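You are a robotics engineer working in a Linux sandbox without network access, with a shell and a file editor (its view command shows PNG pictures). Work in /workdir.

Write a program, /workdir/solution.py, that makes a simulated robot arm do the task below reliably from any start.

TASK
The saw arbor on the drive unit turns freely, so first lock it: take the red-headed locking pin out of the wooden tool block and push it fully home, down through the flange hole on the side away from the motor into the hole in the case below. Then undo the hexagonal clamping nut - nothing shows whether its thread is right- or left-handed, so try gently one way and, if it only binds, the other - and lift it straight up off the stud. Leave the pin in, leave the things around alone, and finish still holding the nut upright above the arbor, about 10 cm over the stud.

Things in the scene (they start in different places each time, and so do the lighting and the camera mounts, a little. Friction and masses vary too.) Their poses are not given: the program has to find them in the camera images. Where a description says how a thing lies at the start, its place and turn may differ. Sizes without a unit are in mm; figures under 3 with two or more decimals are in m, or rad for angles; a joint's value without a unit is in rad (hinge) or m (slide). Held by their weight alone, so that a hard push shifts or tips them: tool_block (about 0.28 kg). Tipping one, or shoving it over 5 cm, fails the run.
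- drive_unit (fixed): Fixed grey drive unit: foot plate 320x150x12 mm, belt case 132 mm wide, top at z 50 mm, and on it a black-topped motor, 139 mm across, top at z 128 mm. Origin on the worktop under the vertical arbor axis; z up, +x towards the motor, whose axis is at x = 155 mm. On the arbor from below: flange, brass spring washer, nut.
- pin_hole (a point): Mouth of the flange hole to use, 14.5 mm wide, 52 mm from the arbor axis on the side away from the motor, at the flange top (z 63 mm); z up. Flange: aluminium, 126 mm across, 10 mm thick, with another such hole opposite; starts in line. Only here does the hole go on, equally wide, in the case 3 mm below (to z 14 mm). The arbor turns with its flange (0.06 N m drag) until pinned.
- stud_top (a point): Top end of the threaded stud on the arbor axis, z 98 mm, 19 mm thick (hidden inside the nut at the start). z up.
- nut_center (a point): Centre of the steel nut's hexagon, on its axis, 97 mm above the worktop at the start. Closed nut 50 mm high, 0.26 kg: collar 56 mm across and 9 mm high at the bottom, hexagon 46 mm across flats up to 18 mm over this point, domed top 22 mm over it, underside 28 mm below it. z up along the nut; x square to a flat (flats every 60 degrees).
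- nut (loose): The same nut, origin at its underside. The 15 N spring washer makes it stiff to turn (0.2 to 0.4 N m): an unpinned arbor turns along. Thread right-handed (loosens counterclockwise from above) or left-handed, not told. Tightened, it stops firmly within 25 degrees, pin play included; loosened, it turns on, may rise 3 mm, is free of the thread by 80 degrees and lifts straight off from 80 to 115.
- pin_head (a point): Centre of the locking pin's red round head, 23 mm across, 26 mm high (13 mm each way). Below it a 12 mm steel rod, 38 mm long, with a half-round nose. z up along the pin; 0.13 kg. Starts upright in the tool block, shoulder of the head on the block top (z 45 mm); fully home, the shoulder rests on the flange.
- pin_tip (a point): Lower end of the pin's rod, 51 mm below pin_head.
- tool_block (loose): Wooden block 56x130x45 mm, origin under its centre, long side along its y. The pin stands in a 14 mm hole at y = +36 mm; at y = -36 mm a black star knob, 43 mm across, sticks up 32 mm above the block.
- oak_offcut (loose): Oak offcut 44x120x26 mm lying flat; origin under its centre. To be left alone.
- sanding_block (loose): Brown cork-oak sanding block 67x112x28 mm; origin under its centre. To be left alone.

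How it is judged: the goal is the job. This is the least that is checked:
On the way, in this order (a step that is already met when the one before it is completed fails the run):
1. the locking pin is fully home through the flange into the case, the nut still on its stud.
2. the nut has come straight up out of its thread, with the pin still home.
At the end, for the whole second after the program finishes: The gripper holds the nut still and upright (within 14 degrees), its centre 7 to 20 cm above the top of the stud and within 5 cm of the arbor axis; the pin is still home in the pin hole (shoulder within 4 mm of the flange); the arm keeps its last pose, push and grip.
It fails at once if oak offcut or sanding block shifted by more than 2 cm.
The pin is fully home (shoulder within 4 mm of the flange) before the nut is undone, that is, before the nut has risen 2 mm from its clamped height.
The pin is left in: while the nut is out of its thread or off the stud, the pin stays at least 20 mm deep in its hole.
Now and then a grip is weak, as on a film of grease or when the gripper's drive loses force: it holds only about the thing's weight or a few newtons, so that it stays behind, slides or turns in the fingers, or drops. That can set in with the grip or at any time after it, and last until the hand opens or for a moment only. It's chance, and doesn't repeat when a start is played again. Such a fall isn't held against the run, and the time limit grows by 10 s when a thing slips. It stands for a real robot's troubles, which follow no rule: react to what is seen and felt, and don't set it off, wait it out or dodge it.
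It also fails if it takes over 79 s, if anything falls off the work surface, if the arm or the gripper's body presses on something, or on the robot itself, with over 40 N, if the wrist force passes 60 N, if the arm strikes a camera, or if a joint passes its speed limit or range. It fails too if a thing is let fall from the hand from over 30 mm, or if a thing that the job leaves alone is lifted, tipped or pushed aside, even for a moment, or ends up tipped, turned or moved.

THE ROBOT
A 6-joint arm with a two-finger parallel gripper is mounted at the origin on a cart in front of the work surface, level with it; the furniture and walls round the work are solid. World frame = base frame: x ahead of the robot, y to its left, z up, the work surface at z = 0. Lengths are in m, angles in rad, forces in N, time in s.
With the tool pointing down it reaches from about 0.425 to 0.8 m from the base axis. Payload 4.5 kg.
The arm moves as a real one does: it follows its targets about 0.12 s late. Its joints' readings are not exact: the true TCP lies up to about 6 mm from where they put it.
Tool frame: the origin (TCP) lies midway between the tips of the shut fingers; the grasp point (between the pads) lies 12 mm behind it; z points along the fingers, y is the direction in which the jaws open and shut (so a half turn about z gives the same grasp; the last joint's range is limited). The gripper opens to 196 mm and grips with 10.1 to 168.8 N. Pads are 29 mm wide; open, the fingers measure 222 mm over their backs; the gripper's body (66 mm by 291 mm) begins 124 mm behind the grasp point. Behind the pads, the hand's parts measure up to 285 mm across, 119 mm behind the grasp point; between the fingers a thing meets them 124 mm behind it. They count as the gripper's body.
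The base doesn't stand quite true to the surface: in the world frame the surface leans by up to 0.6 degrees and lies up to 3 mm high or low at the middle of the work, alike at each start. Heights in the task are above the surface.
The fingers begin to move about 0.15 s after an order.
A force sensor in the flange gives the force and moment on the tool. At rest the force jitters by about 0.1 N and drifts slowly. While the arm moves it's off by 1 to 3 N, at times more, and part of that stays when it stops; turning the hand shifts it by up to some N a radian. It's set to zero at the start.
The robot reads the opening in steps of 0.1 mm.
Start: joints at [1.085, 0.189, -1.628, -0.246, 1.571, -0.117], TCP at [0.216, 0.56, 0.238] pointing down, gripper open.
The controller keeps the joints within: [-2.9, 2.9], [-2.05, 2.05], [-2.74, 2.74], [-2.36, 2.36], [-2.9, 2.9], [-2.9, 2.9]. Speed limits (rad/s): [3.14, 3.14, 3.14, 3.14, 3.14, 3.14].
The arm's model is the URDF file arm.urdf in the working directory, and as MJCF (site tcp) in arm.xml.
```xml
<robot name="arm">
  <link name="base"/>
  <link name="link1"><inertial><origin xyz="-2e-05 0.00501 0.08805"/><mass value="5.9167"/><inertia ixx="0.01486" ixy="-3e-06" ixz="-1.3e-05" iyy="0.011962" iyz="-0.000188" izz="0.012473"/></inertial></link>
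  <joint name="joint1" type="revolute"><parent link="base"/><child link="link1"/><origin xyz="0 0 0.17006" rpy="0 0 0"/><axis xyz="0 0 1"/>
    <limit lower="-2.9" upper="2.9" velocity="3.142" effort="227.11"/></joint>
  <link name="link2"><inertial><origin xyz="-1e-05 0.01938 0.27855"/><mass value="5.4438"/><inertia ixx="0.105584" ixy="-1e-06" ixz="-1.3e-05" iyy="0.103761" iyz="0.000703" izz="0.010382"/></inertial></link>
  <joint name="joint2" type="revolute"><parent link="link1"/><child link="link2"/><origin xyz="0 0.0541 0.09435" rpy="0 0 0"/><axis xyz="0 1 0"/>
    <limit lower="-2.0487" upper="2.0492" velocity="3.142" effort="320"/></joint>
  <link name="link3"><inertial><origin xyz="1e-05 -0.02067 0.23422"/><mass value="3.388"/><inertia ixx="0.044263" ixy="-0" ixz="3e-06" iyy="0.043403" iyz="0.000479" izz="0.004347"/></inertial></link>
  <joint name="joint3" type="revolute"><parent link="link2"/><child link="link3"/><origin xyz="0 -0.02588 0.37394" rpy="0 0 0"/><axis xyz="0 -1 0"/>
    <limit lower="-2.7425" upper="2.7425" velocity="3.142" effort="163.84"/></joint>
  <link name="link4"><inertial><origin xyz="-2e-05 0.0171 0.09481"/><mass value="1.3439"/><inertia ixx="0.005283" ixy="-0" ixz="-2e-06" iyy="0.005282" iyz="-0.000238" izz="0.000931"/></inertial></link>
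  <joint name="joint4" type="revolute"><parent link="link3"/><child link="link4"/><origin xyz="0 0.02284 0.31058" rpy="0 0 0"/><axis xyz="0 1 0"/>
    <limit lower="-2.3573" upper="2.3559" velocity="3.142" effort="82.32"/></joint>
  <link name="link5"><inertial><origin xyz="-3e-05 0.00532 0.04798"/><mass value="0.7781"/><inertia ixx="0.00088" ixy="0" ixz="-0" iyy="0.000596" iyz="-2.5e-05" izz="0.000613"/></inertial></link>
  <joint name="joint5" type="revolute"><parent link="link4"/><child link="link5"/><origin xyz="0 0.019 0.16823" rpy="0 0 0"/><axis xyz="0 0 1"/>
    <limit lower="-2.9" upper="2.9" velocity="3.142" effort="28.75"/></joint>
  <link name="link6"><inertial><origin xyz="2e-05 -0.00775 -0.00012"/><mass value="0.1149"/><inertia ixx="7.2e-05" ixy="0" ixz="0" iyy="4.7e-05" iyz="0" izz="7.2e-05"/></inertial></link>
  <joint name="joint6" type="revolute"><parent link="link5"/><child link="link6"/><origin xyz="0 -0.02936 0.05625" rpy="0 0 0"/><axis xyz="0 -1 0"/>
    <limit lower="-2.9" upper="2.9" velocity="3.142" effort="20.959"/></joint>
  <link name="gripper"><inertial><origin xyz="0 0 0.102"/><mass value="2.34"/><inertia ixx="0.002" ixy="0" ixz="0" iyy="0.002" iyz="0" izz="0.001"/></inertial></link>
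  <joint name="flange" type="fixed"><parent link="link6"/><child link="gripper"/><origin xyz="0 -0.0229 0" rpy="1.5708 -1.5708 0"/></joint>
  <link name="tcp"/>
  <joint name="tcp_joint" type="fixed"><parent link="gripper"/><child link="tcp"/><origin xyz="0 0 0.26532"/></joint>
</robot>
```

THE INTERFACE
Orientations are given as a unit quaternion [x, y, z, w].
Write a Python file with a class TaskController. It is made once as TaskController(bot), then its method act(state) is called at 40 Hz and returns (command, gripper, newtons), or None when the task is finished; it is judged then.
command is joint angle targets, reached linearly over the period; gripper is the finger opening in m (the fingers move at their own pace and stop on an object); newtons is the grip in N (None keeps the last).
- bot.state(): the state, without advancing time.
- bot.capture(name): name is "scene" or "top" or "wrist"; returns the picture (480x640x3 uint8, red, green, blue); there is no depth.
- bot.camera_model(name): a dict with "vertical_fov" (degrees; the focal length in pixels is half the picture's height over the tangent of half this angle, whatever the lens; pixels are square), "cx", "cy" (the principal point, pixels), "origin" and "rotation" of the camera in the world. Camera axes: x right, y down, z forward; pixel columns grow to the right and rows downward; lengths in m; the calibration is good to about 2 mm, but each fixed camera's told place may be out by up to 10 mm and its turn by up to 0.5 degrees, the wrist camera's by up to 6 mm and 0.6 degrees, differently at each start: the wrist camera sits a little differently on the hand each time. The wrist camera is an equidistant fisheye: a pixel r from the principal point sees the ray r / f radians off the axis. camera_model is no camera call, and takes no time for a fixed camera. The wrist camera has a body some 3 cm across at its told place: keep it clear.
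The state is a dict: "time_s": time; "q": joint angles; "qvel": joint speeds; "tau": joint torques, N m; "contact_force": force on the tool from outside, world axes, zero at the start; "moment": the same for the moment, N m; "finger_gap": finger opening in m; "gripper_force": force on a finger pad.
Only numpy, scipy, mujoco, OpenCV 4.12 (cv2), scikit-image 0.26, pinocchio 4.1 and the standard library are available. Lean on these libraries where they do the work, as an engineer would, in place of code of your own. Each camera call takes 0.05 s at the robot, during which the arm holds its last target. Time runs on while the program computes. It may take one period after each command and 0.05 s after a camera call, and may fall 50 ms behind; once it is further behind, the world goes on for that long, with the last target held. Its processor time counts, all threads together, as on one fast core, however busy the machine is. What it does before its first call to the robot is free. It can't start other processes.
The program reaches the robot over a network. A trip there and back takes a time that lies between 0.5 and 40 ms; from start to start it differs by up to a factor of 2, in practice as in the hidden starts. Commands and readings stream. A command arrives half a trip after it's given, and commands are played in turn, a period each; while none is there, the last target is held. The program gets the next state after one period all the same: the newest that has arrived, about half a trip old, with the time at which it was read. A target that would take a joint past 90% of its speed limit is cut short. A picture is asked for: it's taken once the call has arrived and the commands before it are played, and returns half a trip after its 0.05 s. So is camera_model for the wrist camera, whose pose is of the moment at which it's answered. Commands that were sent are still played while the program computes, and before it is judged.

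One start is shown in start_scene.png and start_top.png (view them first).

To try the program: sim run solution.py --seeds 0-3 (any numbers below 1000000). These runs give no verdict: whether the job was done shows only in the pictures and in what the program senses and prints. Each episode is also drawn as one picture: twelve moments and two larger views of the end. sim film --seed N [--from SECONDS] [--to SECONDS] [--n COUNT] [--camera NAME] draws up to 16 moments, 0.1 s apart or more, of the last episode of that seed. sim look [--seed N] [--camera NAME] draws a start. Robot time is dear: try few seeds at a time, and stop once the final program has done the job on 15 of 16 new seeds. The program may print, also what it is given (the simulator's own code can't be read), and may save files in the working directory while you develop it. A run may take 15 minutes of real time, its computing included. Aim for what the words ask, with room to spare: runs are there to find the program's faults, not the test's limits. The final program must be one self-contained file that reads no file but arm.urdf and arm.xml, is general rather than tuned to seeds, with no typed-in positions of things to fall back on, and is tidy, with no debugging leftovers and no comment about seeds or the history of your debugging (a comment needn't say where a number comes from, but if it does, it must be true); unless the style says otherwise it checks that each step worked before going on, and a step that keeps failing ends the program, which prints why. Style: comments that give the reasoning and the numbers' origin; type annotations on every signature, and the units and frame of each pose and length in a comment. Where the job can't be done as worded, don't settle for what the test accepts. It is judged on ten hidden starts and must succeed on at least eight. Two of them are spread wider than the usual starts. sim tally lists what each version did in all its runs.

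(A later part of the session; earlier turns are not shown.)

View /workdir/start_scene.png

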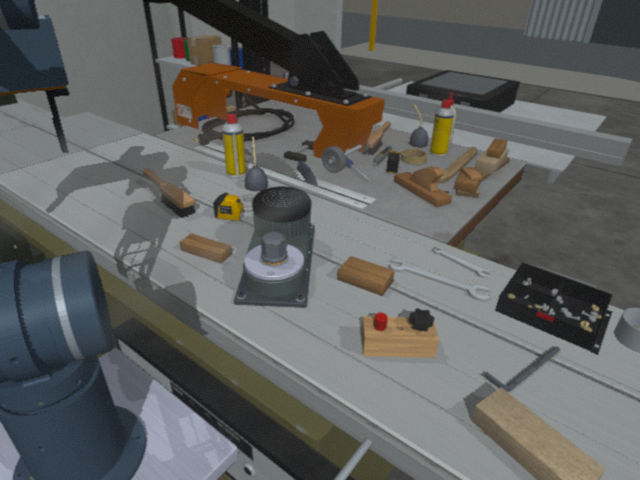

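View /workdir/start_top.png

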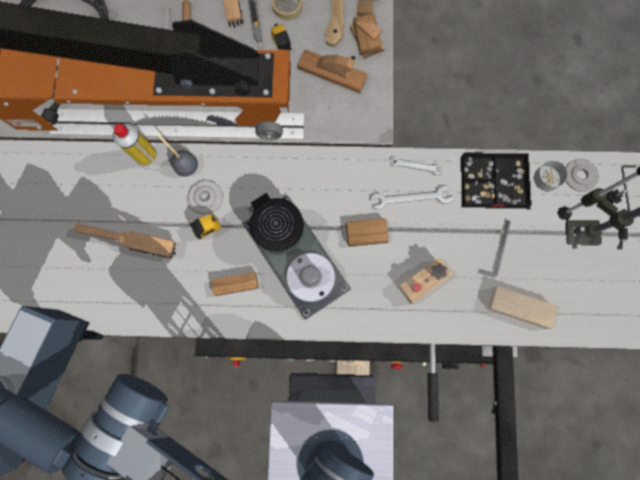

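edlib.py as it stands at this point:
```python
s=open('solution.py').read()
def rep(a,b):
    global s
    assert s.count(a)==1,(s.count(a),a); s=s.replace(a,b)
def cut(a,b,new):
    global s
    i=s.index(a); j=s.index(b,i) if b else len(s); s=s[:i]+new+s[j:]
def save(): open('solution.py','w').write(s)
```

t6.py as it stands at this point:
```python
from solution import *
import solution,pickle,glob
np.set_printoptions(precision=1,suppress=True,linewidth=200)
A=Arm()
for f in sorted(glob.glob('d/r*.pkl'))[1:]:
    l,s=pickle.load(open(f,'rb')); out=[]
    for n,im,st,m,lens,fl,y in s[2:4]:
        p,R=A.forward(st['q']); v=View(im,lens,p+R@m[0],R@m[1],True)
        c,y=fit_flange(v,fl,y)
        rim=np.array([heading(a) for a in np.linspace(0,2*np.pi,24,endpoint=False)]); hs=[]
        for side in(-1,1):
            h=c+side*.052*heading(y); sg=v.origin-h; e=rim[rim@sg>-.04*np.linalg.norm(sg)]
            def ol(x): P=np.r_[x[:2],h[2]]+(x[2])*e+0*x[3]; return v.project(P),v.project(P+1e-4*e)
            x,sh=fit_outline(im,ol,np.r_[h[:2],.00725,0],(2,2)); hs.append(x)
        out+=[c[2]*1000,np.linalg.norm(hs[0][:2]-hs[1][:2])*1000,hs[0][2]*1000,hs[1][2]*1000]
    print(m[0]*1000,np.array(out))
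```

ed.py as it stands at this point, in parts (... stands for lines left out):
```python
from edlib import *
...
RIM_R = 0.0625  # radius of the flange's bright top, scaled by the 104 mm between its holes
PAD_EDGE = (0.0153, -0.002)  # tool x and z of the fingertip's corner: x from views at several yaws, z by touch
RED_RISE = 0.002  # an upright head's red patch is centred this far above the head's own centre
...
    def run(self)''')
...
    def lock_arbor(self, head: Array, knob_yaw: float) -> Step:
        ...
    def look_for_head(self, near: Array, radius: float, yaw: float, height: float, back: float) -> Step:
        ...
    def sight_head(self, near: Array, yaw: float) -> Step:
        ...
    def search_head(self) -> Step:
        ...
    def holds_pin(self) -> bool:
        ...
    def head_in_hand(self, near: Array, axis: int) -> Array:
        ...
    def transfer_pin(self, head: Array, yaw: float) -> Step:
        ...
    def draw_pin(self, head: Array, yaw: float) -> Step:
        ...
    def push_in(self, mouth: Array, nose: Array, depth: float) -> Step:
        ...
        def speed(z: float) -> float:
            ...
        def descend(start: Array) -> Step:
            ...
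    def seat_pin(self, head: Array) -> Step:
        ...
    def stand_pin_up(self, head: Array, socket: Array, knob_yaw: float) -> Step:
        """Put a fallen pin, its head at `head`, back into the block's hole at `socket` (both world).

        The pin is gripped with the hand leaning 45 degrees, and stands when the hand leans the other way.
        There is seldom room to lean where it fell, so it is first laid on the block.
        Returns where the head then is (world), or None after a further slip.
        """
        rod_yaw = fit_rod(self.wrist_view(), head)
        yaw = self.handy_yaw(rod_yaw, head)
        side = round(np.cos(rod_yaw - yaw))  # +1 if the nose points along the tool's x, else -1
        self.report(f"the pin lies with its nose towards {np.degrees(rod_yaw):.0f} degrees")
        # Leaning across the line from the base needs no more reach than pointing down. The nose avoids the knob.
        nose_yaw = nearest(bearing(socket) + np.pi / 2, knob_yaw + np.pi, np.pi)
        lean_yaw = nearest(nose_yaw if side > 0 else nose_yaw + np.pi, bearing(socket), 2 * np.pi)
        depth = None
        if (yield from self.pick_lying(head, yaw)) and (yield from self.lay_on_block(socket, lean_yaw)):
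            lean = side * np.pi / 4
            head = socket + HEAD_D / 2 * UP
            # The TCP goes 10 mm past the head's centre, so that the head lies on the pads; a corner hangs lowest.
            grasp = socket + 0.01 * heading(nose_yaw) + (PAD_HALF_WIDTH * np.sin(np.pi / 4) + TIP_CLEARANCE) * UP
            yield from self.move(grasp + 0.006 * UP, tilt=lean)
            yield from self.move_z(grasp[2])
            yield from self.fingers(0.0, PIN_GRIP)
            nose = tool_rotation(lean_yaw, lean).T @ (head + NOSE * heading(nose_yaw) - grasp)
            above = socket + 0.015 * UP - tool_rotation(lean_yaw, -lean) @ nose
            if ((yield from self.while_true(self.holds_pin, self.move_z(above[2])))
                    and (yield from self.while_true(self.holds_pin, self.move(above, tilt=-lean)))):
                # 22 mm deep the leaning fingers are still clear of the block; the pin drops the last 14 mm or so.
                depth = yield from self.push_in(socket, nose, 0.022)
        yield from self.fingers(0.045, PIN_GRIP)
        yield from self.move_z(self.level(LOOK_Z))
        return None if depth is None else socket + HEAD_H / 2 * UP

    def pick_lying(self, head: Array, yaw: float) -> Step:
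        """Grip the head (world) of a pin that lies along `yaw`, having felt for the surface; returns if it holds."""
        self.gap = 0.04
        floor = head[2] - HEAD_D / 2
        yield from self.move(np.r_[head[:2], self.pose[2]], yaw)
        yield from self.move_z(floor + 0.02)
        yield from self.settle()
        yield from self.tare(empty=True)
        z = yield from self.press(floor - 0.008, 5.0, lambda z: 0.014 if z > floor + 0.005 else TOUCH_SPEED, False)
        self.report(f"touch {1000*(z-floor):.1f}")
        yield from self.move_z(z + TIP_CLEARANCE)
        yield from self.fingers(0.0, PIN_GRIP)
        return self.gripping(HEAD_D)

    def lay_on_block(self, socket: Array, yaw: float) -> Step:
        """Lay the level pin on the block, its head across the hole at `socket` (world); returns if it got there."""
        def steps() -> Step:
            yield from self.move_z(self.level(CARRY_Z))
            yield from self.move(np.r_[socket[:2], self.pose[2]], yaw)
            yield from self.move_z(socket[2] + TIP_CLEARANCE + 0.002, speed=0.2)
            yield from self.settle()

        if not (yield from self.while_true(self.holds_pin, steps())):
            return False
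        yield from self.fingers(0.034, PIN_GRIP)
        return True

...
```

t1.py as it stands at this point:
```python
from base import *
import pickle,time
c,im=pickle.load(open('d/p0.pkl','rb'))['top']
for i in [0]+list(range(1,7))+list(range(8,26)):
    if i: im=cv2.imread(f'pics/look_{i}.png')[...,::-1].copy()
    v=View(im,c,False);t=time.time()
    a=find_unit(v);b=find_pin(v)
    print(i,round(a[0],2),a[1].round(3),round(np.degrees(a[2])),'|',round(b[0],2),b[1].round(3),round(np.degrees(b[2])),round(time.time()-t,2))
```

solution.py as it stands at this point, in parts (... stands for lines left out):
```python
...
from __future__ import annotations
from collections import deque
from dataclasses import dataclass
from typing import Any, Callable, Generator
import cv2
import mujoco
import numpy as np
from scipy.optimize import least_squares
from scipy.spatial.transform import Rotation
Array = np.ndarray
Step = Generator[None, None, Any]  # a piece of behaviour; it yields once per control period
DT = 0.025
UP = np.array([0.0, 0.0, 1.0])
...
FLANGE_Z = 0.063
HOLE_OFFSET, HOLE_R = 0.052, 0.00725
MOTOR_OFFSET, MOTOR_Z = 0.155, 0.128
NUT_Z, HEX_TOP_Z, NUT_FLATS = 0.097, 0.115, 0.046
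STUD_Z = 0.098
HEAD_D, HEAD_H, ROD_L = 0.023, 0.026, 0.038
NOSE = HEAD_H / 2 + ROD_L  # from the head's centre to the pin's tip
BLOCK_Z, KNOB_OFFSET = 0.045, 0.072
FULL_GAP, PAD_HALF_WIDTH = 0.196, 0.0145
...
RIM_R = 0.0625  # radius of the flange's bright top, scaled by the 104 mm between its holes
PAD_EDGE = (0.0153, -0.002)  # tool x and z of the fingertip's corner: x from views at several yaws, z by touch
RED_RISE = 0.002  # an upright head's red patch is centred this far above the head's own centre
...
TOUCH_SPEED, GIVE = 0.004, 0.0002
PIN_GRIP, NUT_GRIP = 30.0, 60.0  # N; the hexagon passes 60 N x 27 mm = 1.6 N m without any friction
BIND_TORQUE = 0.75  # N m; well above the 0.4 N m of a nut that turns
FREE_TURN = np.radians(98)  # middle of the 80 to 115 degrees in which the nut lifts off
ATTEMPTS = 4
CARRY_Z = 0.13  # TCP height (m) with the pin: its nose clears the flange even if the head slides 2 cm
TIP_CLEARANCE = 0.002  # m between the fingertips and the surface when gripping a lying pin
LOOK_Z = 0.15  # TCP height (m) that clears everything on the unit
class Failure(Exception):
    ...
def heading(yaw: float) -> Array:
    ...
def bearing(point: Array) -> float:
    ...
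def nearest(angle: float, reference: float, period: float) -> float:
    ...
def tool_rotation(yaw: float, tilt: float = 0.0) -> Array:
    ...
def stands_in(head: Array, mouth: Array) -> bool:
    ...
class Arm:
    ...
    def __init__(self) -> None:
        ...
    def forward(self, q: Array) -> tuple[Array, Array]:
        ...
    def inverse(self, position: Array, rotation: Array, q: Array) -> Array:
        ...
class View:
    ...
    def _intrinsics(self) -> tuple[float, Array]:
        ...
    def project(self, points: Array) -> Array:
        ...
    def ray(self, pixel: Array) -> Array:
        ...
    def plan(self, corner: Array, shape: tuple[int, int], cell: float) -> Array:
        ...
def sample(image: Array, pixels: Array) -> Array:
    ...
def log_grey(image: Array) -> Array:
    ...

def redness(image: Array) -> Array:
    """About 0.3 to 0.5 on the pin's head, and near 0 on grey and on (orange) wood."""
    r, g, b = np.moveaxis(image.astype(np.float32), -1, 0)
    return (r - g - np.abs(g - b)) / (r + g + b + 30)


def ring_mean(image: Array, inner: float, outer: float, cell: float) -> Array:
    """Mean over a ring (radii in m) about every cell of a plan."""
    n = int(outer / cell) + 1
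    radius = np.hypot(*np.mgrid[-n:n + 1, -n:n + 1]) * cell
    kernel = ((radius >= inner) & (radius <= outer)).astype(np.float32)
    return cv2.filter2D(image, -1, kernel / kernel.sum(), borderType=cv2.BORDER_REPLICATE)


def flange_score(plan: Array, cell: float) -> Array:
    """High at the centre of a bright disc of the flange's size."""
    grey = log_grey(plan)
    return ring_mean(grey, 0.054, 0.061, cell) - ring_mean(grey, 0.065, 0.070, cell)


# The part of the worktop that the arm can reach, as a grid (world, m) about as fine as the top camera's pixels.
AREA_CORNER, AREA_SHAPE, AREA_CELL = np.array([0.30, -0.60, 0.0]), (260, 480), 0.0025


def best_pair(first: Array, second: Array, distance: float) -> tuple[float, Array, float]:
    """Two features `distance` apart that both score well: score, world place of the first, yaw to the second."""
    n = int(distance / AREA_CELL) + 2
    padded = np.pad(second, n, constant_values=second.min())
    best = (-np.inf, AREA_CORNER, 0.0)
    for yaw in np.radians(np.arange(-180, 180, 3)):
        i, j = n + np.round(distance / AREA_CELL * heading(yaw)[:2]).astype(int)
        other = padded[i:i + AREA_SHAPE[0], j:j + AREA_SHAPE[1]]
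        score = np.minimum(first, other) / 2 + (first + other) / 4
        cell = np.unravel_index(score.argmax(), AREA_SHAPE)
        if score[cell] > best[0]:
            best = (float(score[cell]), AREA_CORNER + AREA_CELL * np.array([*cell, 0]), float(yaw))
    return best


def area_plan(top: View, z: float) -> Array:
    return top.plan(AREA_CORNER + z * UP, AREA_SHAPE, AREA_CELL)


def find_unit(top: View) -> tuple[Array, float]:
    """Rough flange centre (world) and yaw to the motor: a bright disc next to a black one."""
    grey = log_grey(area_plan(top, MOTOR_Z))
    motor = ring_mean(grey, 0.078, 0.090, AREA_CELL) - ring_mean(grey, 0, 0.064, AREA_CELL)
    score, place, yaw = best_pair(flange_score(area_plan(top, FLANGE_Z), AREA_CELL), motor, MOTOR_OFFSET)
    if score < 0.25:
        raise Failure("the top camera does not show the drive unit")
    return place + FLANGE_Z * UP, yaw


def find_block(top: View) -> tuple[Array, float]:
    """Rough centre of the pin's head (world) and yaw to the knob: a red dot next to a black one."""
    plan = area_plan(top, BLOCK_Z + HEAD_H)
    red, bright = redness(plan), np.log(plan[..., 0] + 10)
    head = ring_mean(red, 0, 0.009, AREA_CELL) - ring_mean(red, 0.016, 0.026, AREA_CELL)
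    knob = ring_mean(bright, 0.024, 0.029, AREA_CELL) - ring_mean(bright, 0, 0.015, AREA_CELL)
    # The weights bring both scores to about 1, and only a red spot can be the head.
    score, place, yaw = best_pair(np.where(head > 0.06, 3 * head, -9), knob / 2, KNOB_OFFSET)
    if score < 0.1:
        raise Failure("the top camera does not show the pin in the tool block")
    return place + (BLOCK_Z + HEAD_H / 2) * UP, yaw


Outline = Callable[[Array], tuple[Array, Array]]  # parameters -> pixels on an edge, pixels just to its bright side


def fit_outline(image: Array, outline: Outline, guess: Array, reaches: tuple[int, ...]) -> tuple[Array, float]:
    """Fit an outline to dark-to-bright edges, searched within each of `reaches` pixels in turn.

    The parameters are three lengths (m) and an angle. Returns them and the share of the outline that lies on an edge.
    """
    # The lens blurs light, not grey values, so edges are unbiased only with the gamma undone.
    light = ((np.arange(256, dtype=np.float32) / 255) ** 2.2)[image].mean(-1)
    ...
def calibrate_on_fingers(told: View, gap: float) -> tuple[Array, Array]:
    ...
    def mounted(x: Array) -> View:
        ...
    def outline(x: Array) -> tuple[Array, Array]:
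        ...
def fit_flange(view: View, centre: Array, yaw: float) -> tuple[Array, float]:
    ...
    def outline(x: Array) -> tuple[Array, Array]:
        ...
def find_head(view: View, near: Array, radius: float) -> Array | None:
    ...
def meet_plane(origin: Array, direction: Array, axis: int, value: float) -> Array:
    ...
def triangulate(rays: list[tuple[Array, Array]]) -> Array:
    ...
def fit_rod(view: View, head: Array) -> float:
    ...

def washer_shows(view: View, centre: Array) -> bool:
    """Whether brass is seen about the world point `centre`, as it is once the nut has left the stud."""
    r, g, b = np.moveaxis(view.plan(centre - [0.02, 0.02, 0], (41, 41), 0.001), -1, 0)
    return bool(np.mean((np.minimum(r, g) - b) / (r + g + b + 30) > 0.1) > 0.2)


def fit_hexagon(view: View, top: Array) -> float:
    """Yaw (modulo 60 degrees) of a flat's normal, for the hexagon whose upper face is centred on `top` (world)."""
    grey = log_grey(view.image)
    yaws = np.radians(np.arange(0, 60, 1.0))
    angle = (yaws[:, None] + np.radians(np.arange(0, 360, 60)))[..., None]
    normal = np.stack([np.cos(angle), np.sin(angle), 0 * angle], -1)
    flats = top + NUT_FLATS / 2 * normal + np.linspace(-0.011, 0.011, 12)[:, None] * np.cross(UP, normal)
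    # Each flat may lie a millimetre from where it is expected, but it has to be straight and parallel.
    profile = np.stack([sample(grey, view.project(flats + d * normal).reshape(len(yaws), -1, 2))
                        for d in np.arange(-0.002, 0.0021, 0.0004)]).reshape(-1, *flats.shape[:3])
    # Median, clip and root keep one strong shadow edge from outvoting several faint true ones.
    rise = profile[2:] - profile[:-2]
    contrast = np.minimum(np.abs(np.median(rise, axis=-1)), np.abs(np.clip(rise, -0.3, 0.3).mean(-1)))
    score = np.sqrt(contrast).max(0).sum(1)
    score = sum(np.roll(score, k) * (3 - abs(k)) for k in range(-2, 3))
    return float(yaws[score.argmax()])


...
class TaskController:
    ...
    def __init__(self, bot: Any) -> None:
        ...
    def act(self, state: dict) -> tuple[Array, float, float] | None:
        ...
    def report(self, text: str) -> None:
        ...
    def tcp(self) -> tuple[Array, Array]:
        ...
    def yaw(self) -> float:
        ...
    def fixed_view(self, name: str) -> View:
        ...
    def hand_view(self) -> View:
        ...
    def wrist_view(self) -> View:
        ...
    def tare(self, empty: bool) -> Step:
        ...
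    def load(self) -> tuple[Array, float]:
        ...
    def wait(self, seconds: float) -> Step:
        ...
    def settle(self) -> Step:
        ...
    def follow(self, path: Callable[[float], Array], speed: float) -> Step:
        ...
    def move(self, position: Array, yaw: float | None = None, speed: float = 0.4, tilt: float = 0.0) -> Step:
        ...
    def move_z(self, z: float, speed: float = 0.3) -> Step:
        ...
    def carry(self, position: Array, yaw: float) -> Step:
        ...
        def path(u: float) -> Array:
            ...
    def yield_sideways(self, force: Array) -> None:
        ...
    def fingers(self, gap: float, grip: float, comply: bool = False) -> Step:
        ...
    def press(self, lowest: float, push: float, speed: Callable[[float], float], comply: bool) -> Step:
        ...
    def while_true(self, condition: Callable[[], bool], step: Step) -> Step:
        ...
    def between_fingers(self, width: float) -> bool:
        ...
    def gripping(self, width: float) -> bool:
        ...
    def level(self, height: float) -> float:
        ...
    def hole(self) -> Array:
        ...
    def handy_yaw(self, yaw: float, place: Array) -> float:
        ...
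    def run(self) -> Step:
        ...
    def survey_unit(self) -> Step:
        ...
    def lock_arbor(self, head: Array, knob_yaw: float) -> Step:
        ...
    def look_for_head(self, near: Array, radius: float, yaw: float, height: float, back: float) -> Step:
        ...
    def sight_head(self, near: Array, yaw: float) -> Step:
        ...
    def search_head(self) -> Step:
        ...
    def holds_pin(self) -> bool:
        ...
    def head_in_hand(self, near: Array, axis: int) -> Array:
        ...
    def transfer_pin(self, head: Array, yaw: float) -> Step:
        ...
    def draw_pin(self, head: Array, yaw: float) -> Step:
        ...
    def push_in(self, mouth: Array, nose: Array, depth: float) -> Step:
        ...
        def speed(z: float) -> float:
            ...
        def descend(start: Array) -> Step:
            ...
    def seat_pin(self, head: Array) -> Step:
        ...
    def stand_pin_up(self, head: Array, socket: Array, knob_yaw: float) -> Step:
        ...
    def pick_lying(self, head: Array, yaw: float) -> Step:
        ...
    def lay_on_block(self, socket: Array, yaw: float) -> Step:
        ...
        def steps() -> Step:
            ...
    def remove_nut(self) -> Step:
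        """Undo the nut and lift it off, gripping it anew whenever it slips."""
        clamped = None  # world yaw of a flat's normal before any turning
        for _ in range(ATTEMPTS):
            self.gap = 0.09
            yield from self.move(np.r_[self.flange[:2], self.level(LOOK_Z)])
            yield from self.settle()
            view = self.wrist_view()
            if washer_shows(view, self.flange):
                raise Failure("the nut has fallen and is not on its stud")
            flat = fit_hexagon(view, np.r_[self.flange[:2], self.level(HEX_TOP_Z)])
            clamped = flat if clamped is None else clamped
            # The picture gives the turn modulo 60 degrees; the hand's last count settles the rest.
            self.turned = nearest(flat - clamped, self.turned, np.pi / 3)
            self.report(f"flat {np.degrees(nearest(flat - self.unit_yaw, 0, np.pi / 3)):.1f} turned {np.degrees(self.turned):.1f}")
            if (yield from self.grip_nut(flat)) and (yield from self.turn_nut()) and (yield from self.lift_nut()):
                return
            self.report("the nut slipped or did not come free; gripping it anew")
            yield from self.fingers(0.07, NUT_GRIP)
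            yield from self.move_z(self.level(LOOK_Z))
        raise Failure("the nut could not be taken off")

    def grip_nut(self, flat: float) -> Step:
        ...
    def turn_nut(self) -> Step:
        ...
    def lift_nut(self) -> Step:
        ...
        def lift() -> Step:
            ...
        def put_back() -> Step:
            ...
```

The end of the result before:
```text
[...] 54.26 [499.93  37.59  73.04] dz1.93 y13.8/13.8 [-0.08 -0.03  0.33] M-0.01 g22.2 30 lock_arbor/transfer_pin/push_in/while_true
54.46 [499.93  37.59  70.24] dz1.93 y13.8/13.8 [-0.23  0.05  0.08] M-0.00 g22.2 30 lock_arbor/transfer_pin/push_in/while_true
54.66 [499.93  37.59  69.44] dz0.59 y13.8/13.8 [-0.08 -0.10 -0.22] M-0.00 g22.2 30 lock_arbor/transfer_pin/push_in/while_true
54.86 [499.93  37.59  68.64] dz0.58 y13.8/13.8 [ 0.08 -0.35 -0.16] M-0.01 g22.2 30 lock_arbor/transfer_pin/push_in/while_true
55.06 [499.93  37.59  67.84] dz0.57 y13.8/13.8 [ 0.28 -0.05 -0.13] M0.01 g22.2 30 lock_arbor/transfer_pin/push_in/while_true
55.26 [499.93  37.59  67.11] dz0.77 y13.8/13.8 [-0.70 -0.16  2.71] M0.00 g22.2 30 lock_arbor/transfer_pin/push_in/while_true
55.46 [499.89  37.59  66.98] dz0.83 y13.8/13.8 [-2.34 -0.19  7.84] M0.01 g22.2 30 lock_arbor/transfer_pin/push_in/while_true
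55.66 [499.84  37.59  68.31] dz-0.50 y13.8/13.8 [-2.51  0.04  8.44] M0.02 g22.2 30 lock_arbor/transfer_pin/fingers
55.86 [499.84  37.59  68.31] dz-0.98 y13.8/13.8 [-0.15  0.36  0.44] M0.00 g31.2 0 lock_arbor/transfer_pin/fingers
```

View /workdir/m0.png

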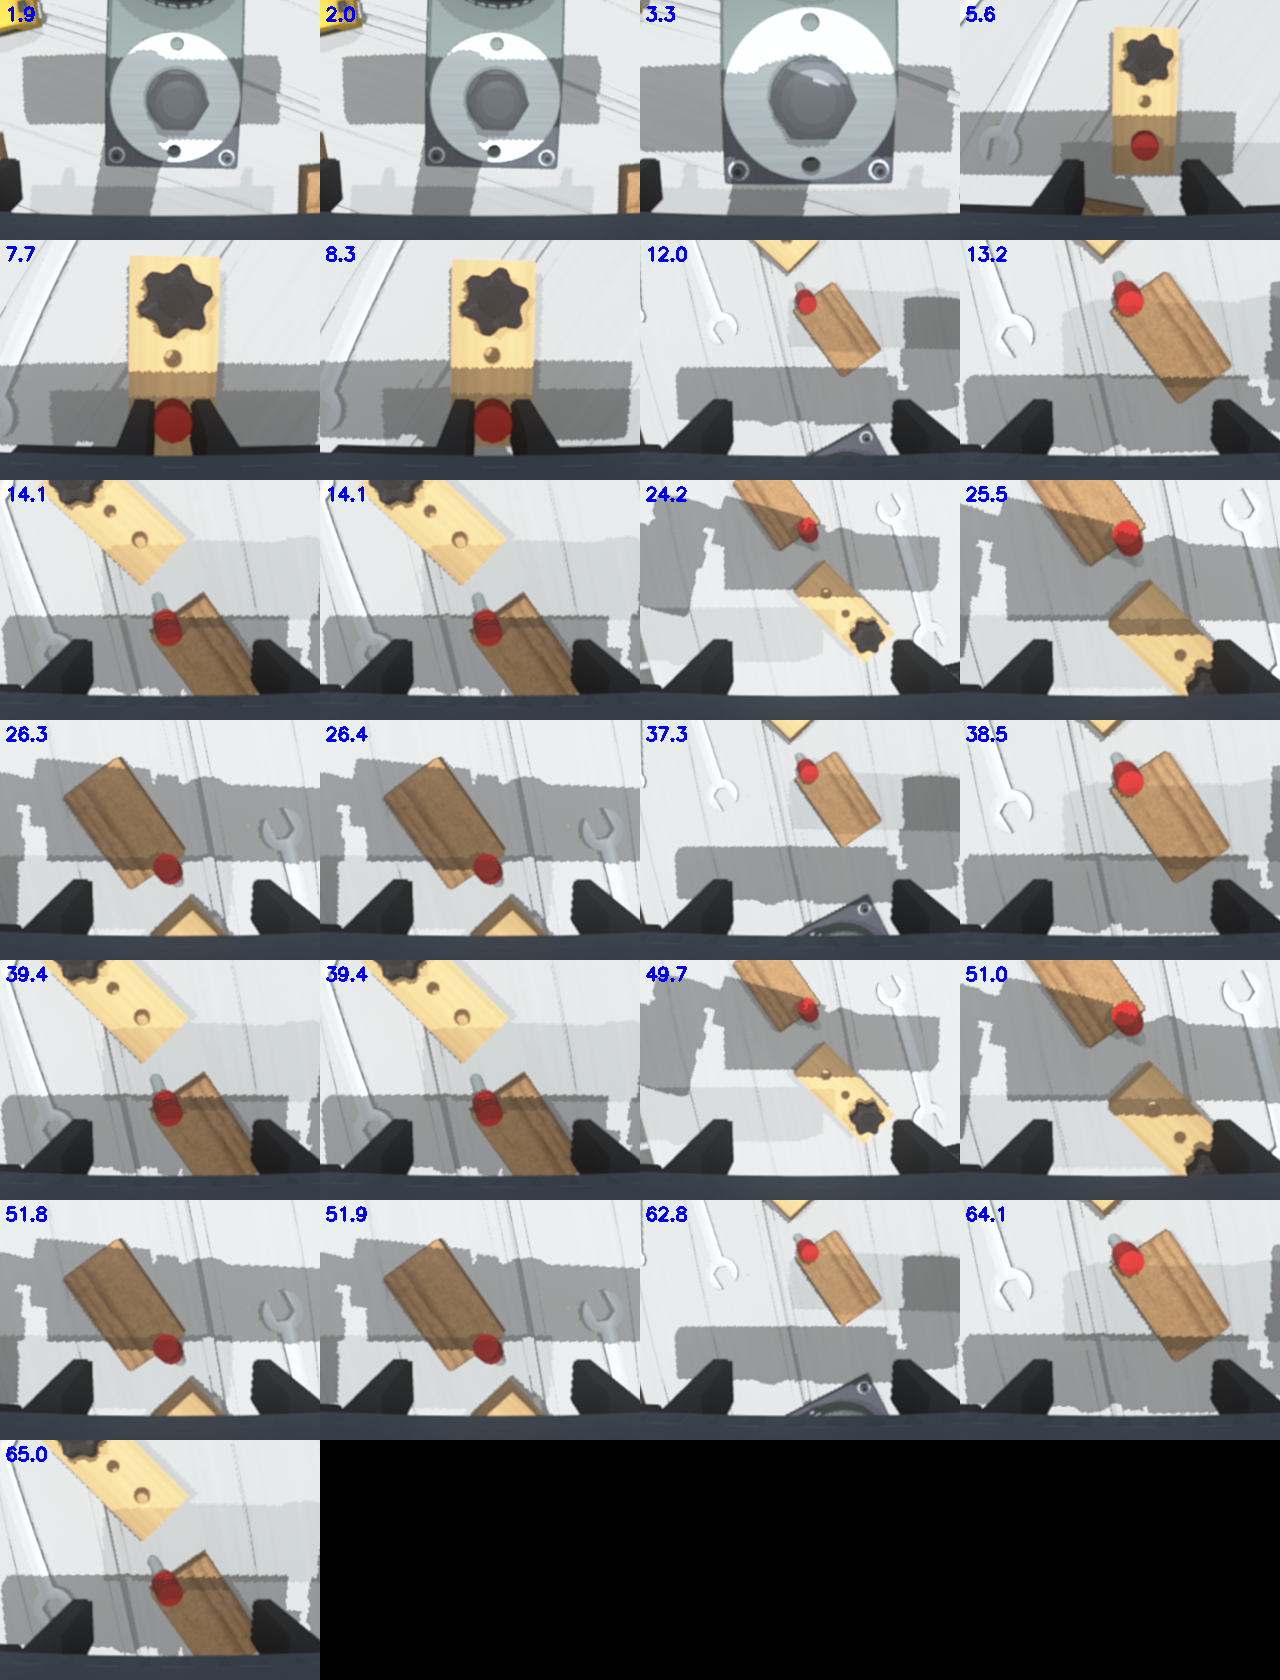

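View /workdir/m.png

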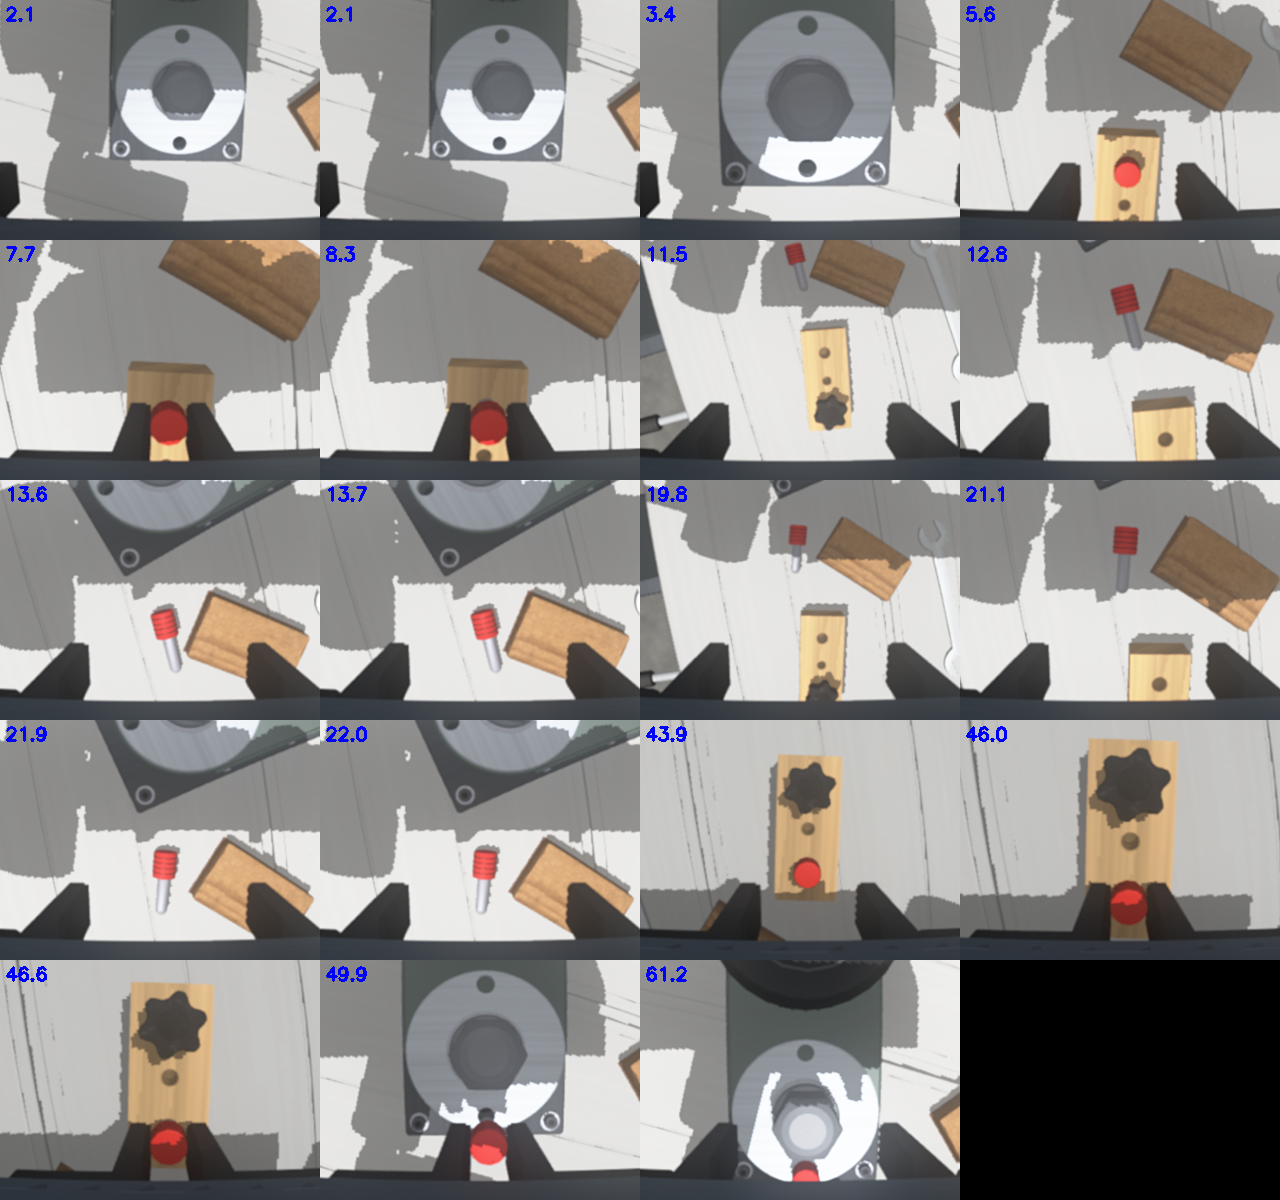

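```bash
cd /workdir; cat > ed.py <<'E'
from edlib import *
cut("        self.gap = 0.04\n        floor =","        yield from self.move_z(z + TIP_CLEARANCE)",'''        self.gap = 0.033
        floor = head[2] - HEAD_D / 2
        yield from self.move(np.r_[head[:2], self.pose[2]], yaw)
        yield from self.move_z(floor + 0.036)  # above the 28 mm blocks that it may lie beside
        yield from self.settle()
        yield from self.tare(empty=True)
        z = yield from self.press(floor - 0.008, 5.0, lambda z: 0.008 if z > floor + 0.004 else TOUCH_SPEED, False)
        if z > floor + 0.008:
            yield from self.move_z(self.level(LOOK_Z))
            raise Failure("there is no room for the fingers beside the fallen pin")
''')
rep("""        yield from self.fingers(0.045, PIN_GRIP)
        yield from self.move_z(self.level(LOOK_Z))
        return None if""","""        yield from self.fingers(0.033, PIN_GRIP)
        yield from self.move_z(self.level(LOOK_Z))
        return None if""")
rep("self.fingers(0.034, PIN_GRIP)","self.fingers(0.033, PIN_GRIP)")
rep("if washer_shows(view, self.flange):","if clamped is not None and washer_shows(view, self.flange):")
save()
E
python3 ed.py; mkdir -p tops; for s in $(seq 100 189); do f=$(sim look --seed $s --camera top | awk '{print $2}'); mv $f tops/$s.png; done
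cat > t7.py <<'E'
from solution import *
import solution,pickle,glob
c,_=pickle.load(open('d/p0.pkl','rb'))['top']
o=solution.best_pair; sc=[]
def bp(a,b,d):
    r=o(a,b,d); a=a.copy(); i,j=((r[1]-AREA_CORNER)[:2]/AREA_CELL).round().astype(int); a[max(i-16,0):i+16,max(j-16,0):j+16]=-9; sc.append((r[0],o(a,b,d)[0])); return r
solution.best_pair=bp; R=[];ims=[]
for f in sorted(glob.glob('tops/*'))+[f'pics/look_{i}.png' for i in range(8,26)]:
    im=cv2.imread(f)[...,::-1].copy(); v=View(im,c,c['origin'],Rotation.from_quat(c['rotation']).as_matrix(),False)
    u,y=find_unit(v); p,k=find_block(v); R.append([*sc[-2],*sc[-1],*u[:2],np.degrees(y),*p[:2],np.degrees(k)])
    for P,a,d in((u,y,.155),(p,k,.072)): cv2.line(im,*[tuple(v.project(x).astype(int)) for x in (P,P+d*heading(a))],(0,255,0),1)
    ims.append((f,im[110:360,170:490,::-1]))
R=np.array(R); np.set_printoptions(precision=2,suppress=True,linewidth=150); print(R.min(0));print(R.max(0))
idx=list(np.argsort(R[:,0]-R[:,1])[:4])+list(np.argsort(R[:,2])[:4])+[f(R[:,k]) for k in (4,5,6,7,8,9) for f in(np.argmin,np.argmax)]
for i in idx: print(ims[i][0],R[i])
cv2.imwrite('m.png',np.vstack([np.hstack([ims[i][1] for i in idx[k:k+4]]) for k in range(0,20,4)]))
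E
python3 t7.py
```

View /workdir/m.png

```text
[   0.54    0.29    0.44    0.26    0.47   -0.05    6.      0.36   -0.29 -138.  ]
[  0.94   0.58   0.96   0.55   0.65   0.18  45.     0.67  -0.03 -39.  ]
tops/169.png [  0.54   0.42   0.8    0.46   0.61   0.12   9.     0.54  -0.21 -81.  ]
pics/look_25.png [   0.62    0.49    0.71    0.47    0.58   -0.01   27.      0.44   -0.23 -102.  ]
tops/136.png [  0.61   0.43   0.51   0.46   0.51   0.12  21.     0.45  -0.07 -99.  ]
pics/look_16.png [  0.55   0.34   0.57   0.34   0.52  -0.02  12.     0.53  -0.23 -99.  ]
tops/116.png [  0.62   0.33   0.44   0.27   0.47   0.17  24.     0.6   -0.14 -72.  ]
pics/look_21.png [  0.76   0.43   0.45   0.32   0.56   0.12  27.     0.42  -0.18 -99.  ]
tops/136.png [  0.61   0.43   0.51   0.46   0.51   0.12  21.     0.45  -0.07 -99.  ]
tops/171.png [   0.66    0.32    0.51    0.27    0.58    0.06   30.      0.54   -0.16 -105.  ]
tops/111.png [  0.74   0.42   0.87   0.46   0.47   0.1   33.     0.51  -0.26 -57.  ]
tops/121.png [  0.67   0.33   0.63   0.32   0.65   0.08  39.     0.46  -0.1  -57.  ]
tops/148.png [  0.79   0.38   0.82   0.44   0.51  -0.05  33.     0.41  -0.27 -66.  ]
tops/100.png [  0.6    0.33   0.57   0.27   0.55   0.18  15.     0.44  -0.03 -87.  ]
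tops/112.png [  0.86   0.44   0.88   0.51   0.55   0.06   6.     0.59  -0.28 -87.  ]
tops/126.png [  0.76   0.42   0.88   0.45   0.51   0.13  45.     0.45  -0.13 -69.  ]
tops/159.png [  0.8    0.46   0.87   0.51   0.53   0.02  15.     0.36  -0.17 -99.  ]
pics/look_9.png [  0.76   0.5    0.91   0.49   0.51   0.07  42.     0.67  -0.23 -99.  ]
tops/166.png [   0.87    0.41    0.9     0.46    0.54    0.05   15.      0.64   -0.29 -135.  ]
tops/141.png [  0.91   0.47   0.87   0.49   0.49   0.18  18.     0.57  -0.03 -66.  ]
tops/101.png [   0.81    0.45    0.89    0.51    0.56   -0.     30.      0.48   -0.2  -138.  ]
tops/160.png [  0.64   0.37   0.65   0.44   0.53   0.08  33.     0.52  -0.19 -39.  ]
```

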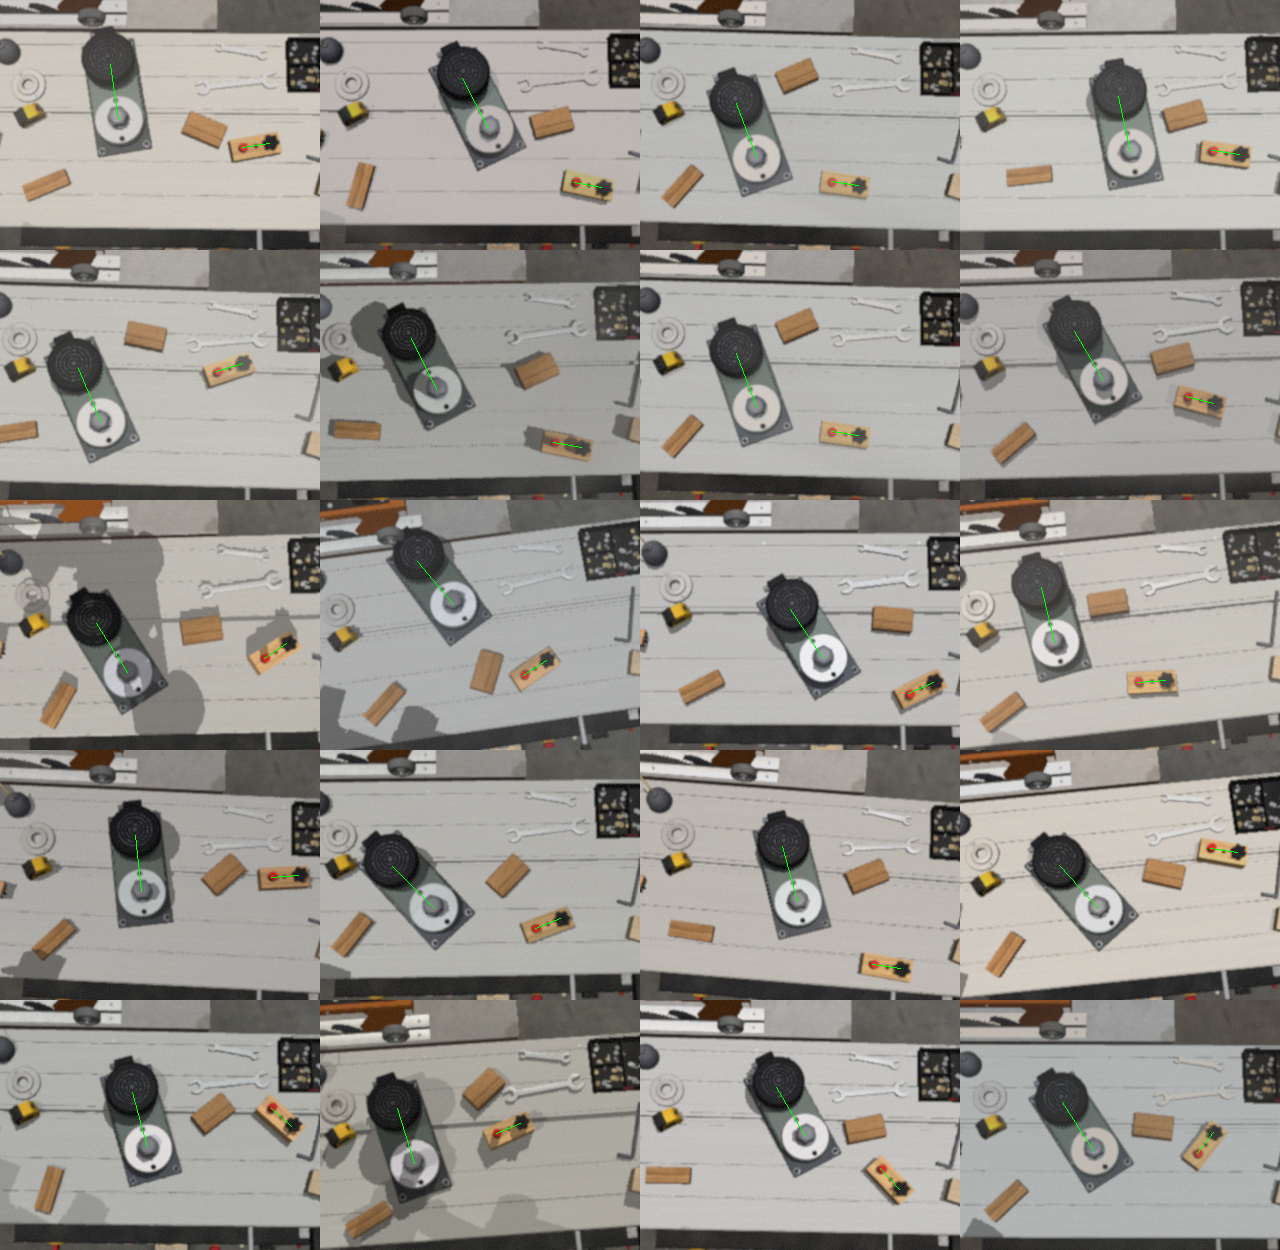

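```bash
cd /workdir; cat > ed.py <<'E'
from edlib import *
cut("def find_unit(","Outline =",'''def find_unit(top: View) -> tuple[Array, float]:
    """Rough flange centre (world) and yaw to the motor: a bright disc next to a black one."""
    grey = log_grey(area_plan(top, MOTOR_Z))
    # Black all over, in the middle as at the edge, which the dark clutter is not.
    darkest = np.maximum(ring_mean(grey, 0, 0.04, AREA_CELL), ring_mean(grey, 0.05, 0.064, AREA_CELL))
    motor = ring_mean(grey, 0.078, 0.090, AREA_CELL) - darkest
    score, place, yaw = best_pair(2 * flange_score(area_plan(top, FLANGE_Z), AREA_CELL), motor, MOTOR_OFFSET)
    if score < 0.3:
        raise Failure("the top camera does not show the drive unit")
    return place + FLANGE_Z * UP, yaw


def find_block(top: View) -> tuple[Array, float]:
    """Rough centre of the pin's head (world) and yaw to the knob: a red dot next to a black one, both on wood."""
    plan = area_plan(top, BLOCK_Z + HEAD_H)
    red, bright, wood = redness(plan), np.log(plan[..., 0] + 10), yellowness(plan)
    head = ring_mean(red, 0, 0.009, AREA_CELL) - ring_mean(red, 0.016, 0.026, AREA_CELL)
    knob = ring_mean(bright, 0.024, 0.029, AREA_CELL) - ring_mean(bright, 0, 0.015, AREA_CELL)
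    # The weights bring every cue to about 1 on the block; the weakest one counts.
    head = np.minimum(4 * head, 10 * ring_mean(wood, 0.016, 0.026, AREA_CELL))
    knob = np.minimum(knob, 15 * ring_mean(wood, 0.022, 0.028, AREA_CELL))
    score, place, yaw = best_pair(head, knob, KNOB_OFFSET)
    if score < 0.2:
        raise Failure("the top camera does not show the pin in the tool block")
    return place + (BLOCK_Z + HEAD_H / 2) * UP, yaw


''')
rep("score = np.minimum(first, other) / 2 + (first + other) / 4","score = 0.8 * np.minimum(first, other) + 0.1 * (first + other)  # mostly the weaker of the two")
rep("def ring_mean(",'''def yellowness(image: Array) -> Array:
    """About 0.1 on wood and more on brass, near 0 on grey and on red."""
    r, g, b = np.moveaxis(image.astype(np.float32), -1, 0)
    return (np.minimum(r, g) - b) / (r + g + b + 30)


def ring_mean(''')
cut("    r, g, b = np.moveaxis(view.plan(","def fit_hexagon",'''    return bool(np.mean(yellowness(view.plan(centre - [0.02, 0.02, 0], (41, 41), 0.001)) > 0.1) > 0.2)


''')
save()
E
python3 ed.py; sed -i 's/np.argsort(R\[:,2\])/np.argsort(R[:,2]-R[:,3])/' t7.py; python3 t7.py
```

```text
[   0.61    0.37    0.62    0.14    0.47   -0.05    6.      0.36   -0.28 -138.  ]
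[  1.15   0.8    1.1    0.34   0.65   0.18  45.     0.67  -0.03 -39.  ]
pics/look_25.png [  0.8    0.71   1.01   0.29   0.58  -0.01  30.     0.44  -0.23 -99.  ]
tops/169.png [  0.61   0.51   1.     0.22   0.61   0.12   9.     0.53  -0.2  -81.  ]
tops/133.png [   0.65    0.53    1.03    0.19    0.6     0.04   30.      0.48   -0.21 -126.  ]
tops/100.png [  0.64   0.5    0.86   0.18   0.55   0.18  15.     0.44  -0.03 -84.  ]
pics/look_21.png [  0.88   0.58   0.64   0.29   0.56   0.12  27.     0.42  -0.18 -99.  ]
tops/116.png [  0.76   0.49   0.62   0.19   0.47   0.17  24.     0.6   -0.14 -69.  ]
tops/136.png [  0.79   0.62   0.79   0.29   0.51   0.12  21.     0.44  -0.07 -96.  ]
tops/183.png [  0.73   0.48   0.78   0.27   0.52   0.15   9.     0.45  -0.07 -87.  ]
tops/116.png [  0.76   0.49   0.62   0.19   0.47   0.17  24.     0.6   -0.14 -69.  ]
tops/121.png [  0.7    0.41   0.76   0.2    0.65   0.08  39.     0.46  -0.1  -57.  ]
tops/148.png [  0.85   0.47   0.94   0.29   0.51  -0.05  33.     0.41  -0.27 -63.  ]
tops/100.png [  0.64   0.5    0.86   0.18   0.55   0.18  15.     0.44  -0.03 -84.  ]
tops/112.png [  1.04   0.56   0.93   0.27   0.55   0.06   6.     0.59  -0.28 -87.  ]
tops/126.png [  0.84   0.56   1.02   0.3    0.51   0.13  45.     0.45  -0.13 -69.  ]
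tops/159.png [  0.96   0.59   1.07   0.29   0.52   0.02  15.     0.36  -0.17 -99.  ]
pics/look_9.png [  1.01   0.67   1.02   0.31   0.51   0.07  42.     0.67  -0.23 -99.  ]
tops/112.png [  1.04   0.56   0.93   0.27   0.55   0.06   6.     0.59  -0.28 -87.  ]
tops/141.png [  1.04   0.59   1.07   0.3    0.49   0.18  18.     0.57  -0.03 -63.  ]
tops/101.png [   1.      0.61    0.98    0.28    0.56   -0.01   33.      0.48   -0.2  -138.  ]
tops/160.png [  0.88   0.53   0.95   0.23   0.53   0.08  33.     0.52  -0.19 -39.  ]
```

```bash
cd /workdir; cat > ed.py <<'E'
from edlib import *
cut("def flange_score(","# The part of the worktop",'''def disc_score(grey: Array, inner: float, outer: float, cell: float, cap: float) -> Array:
    """Up to 1 about a disc that is brighter at radius `inner` than at `outer` (m) by `cap`, all the way round."""
    n = int(outer / cell) + 1
    padded = np.pad(grey, n, mode="edge")

    def shifted(offset: Array) -> Array:
        i, j = n + np.round(offset[:2] / cell).astype(int)
        return padded[i:i + grey.shape[0], j:j + grey.shape[1]]

    directions = [heading(a) for a in np.linspace(0, 2 * np.pi, 36, endpoint=False)]
    return sum(np.clip((shifted(inner * d) - shifted(outer * d)) / cap, -1, 1) for d in directions) / len(directions)


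def flange_score(plan: Array, cell: float) -> Array:
    """High at the centre of the flange, which is brighter than the case round it."""
    return disc_score(log_grey(plan), 0.059, 0.066, cell, 0.3)


''')
cut("    grey = log_grey(area_plan(top, MOTOR_Z))","    if score < 0.3",'''    motor = disc_score(-log_grey(area_plan(top, MOTOR_Z)), 0.06, 0.082, AREA_CELL, 0.5)
    score, place, yaw = best_pair(flange_score(area_plan(top, FLANGE_Z), AREA_CELL), motor, MOTOR_OFFSET)
''')
rep("if score < 0.3:","if score < 0.5:")
save()
E
python3 ed.py; python3 t7.py; python3 t6.py
```

```text
[   0.77    0.34    0.62    0.14    0.47   -0.05    6.      0.36   -0.28 -138.  ]
[  1.     0.53   1.1    0.34   0.65   0.18  42.     0.67  -0.03 -39.  ]
tops/102.png [  0.77   0.41   0.85   0.22   0.48   0.07  21.     0.56  -0.13 -90.  ]
tops/169.png [  0.77   0.39   1.     0.22   0.61   0.12   9.     0.53  -0.2  -81.  ]
pics/look_25.png [  0.87   0.48   1.01   0.29   0.58  -0.01  27.     0.44  -0.23 -99.  ]
tops/131.png [  0.86   0.46   0.96   0.3    0.56   0.08  12.     0.43  -0.17 -66.  ]
pics/look_21.png [  1.     0.44   0.64   0.29   0.56   0.12  30.     0.42  -0.18 -99.  ]
tops/116.png [  0.91   0.37   0.62   0.19   0.47   0.17  24.     0.6   -0.14 -69.  ]
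tops/136.png [  0.93   0.44   0.79   0.29   0.51   0.12  21.     0.44  -0.07 -96.  ]
tops/183.png [  0.9    0.43   0.78   0.27   0.52   0.14   9.     0.45  -0.07 -87.  ]
tops/111.png [  0.98   0.44   1.01   0.3    0.47   0.1   33.     0.51  -0.26 -57.  ]
tops/121.png [  0.88   0.44   0.76   0.2    0.65   0.08  36.     0.46  -0.1  -57.  ]
tops/148.png [  0.97   0.42   0.94   0.29   0.51  -0.05  33.     0.41  -0.27 -63.  ]
tops/141.png [  0.98   0.45   1.07   0.3    0.49   0.18  18.     0.57  -0.03 -63.  ]
tops/112.png [  0.98   0.41   0.93   0.27   0.55   0.06   6.     0.59  -0.28 -87.  ]
tops/126.png [  0.9    0.44   1.02   0.3    0.51   0.13  42.     0.45  -0.13 -69.  ]
tops/159.png [  0.97   0.45   1.07   0.29   0.53   0.02  18.     0.36  -0.17 -99.  ]
pics/look_9.png [  0.97   0.43   1.02   0.31   0.51   0.07  42.     0.67  -0.23 -99.  ]
tops/112.png [  0.98   0.41   0.93   0.27   0.55   0.06   6.     0.59  -0.28 -87.  ]
tops/141.png [  0.98   0.45   1.07   0.3    0.49   0.18  18.     0.57  -0.03 -63.  ]
tops/101.png [   0.98    0.43    0.98    0.28    0.56    0.     27.      0.48   -0.2  -138.  ]
tops/160.png [  0.98   0.39   0.95   0.23   0.53   0.08  36.     0.52  -0.19 -39.  ]
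[  73.6   -0.8 -247.2] [ 60.2 104.    7.    7.   60.9 103.9   7.1   7.1]
[  74.5   -5.7 -246.5] [ 61.  103.8   7.    6.9  60.9 103.8   7.    7. ]
[  75.3   -7.2 -249. ] [ 61.2 104.1   7.1   7.   61.2 103.9   7.1   7. ]
[  71.8   -6.5 -243.7] [ 60.7 104.3   7.1   7.2  60.9 104.4   7.2   7.3]
[  71.1   -4.7 -245.2] [ 61.5 103.9   7.    6.7  61.1 103.9   7.    6.8]
[  69.8   -4.8 -252.1] [ 60.5 104.1   7.2   7.   60.4 104.2   7.2   7.1]
[  66.5   -7.1 -249.9] [ 59.9 104.3   7.    7.   60.  104.4   7.2   7. ]
[  72.5   -4.3 -246.5] [ 61.5 103.9   7.1   6.9  61.3 103.9   7.1   7. ]
[  70.9   -3.  -246.4] [ 60.4 104.2   7.1   6.9  61.  103.9   7.    6.9]
[  70.3   -8.  -246.4] [ 60.4 104.2   7.1   7.1  60.5 104.4   7.2   7.1]
[  71.8   -6.5 -243.7] [ 60.7 104.3   7.1   7.2  60.9 104.4   7.1   7.3]
[  74.1   -0.5 -251. ] [ 61.2 103.8   6.7   6.8  60.9 103.9   7.    6.8]
[  70.3   -8.  -246.3] [ 60.4 104.2   7.1   7.1  60.5 104.5   7.2   7.2]
[  73.3   -6.1 -247.2] [ 61.6 103.8   6.8   7.1  61.8 103.8   6.8   7.1]
[  69.4   -4.3 -243.7] [ 61.9 103.8   7.1   6.7  61.7 103.9   7.1   6.8]
[  69.7   -4.3 -241.4] [ 59.6 103.8   7.1   6.7  59.4 103.8   7.1   6.9]
[  70.8   -9.1 -242.8] [ 59.8 103.9   6.7   6.6  59.5 103.9   7.1   6.7]
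[  73.6   -6.1 -244.9] [ 59.3 103.7   6.8   7.1  59.5 103.7   6.8   7.1]
```

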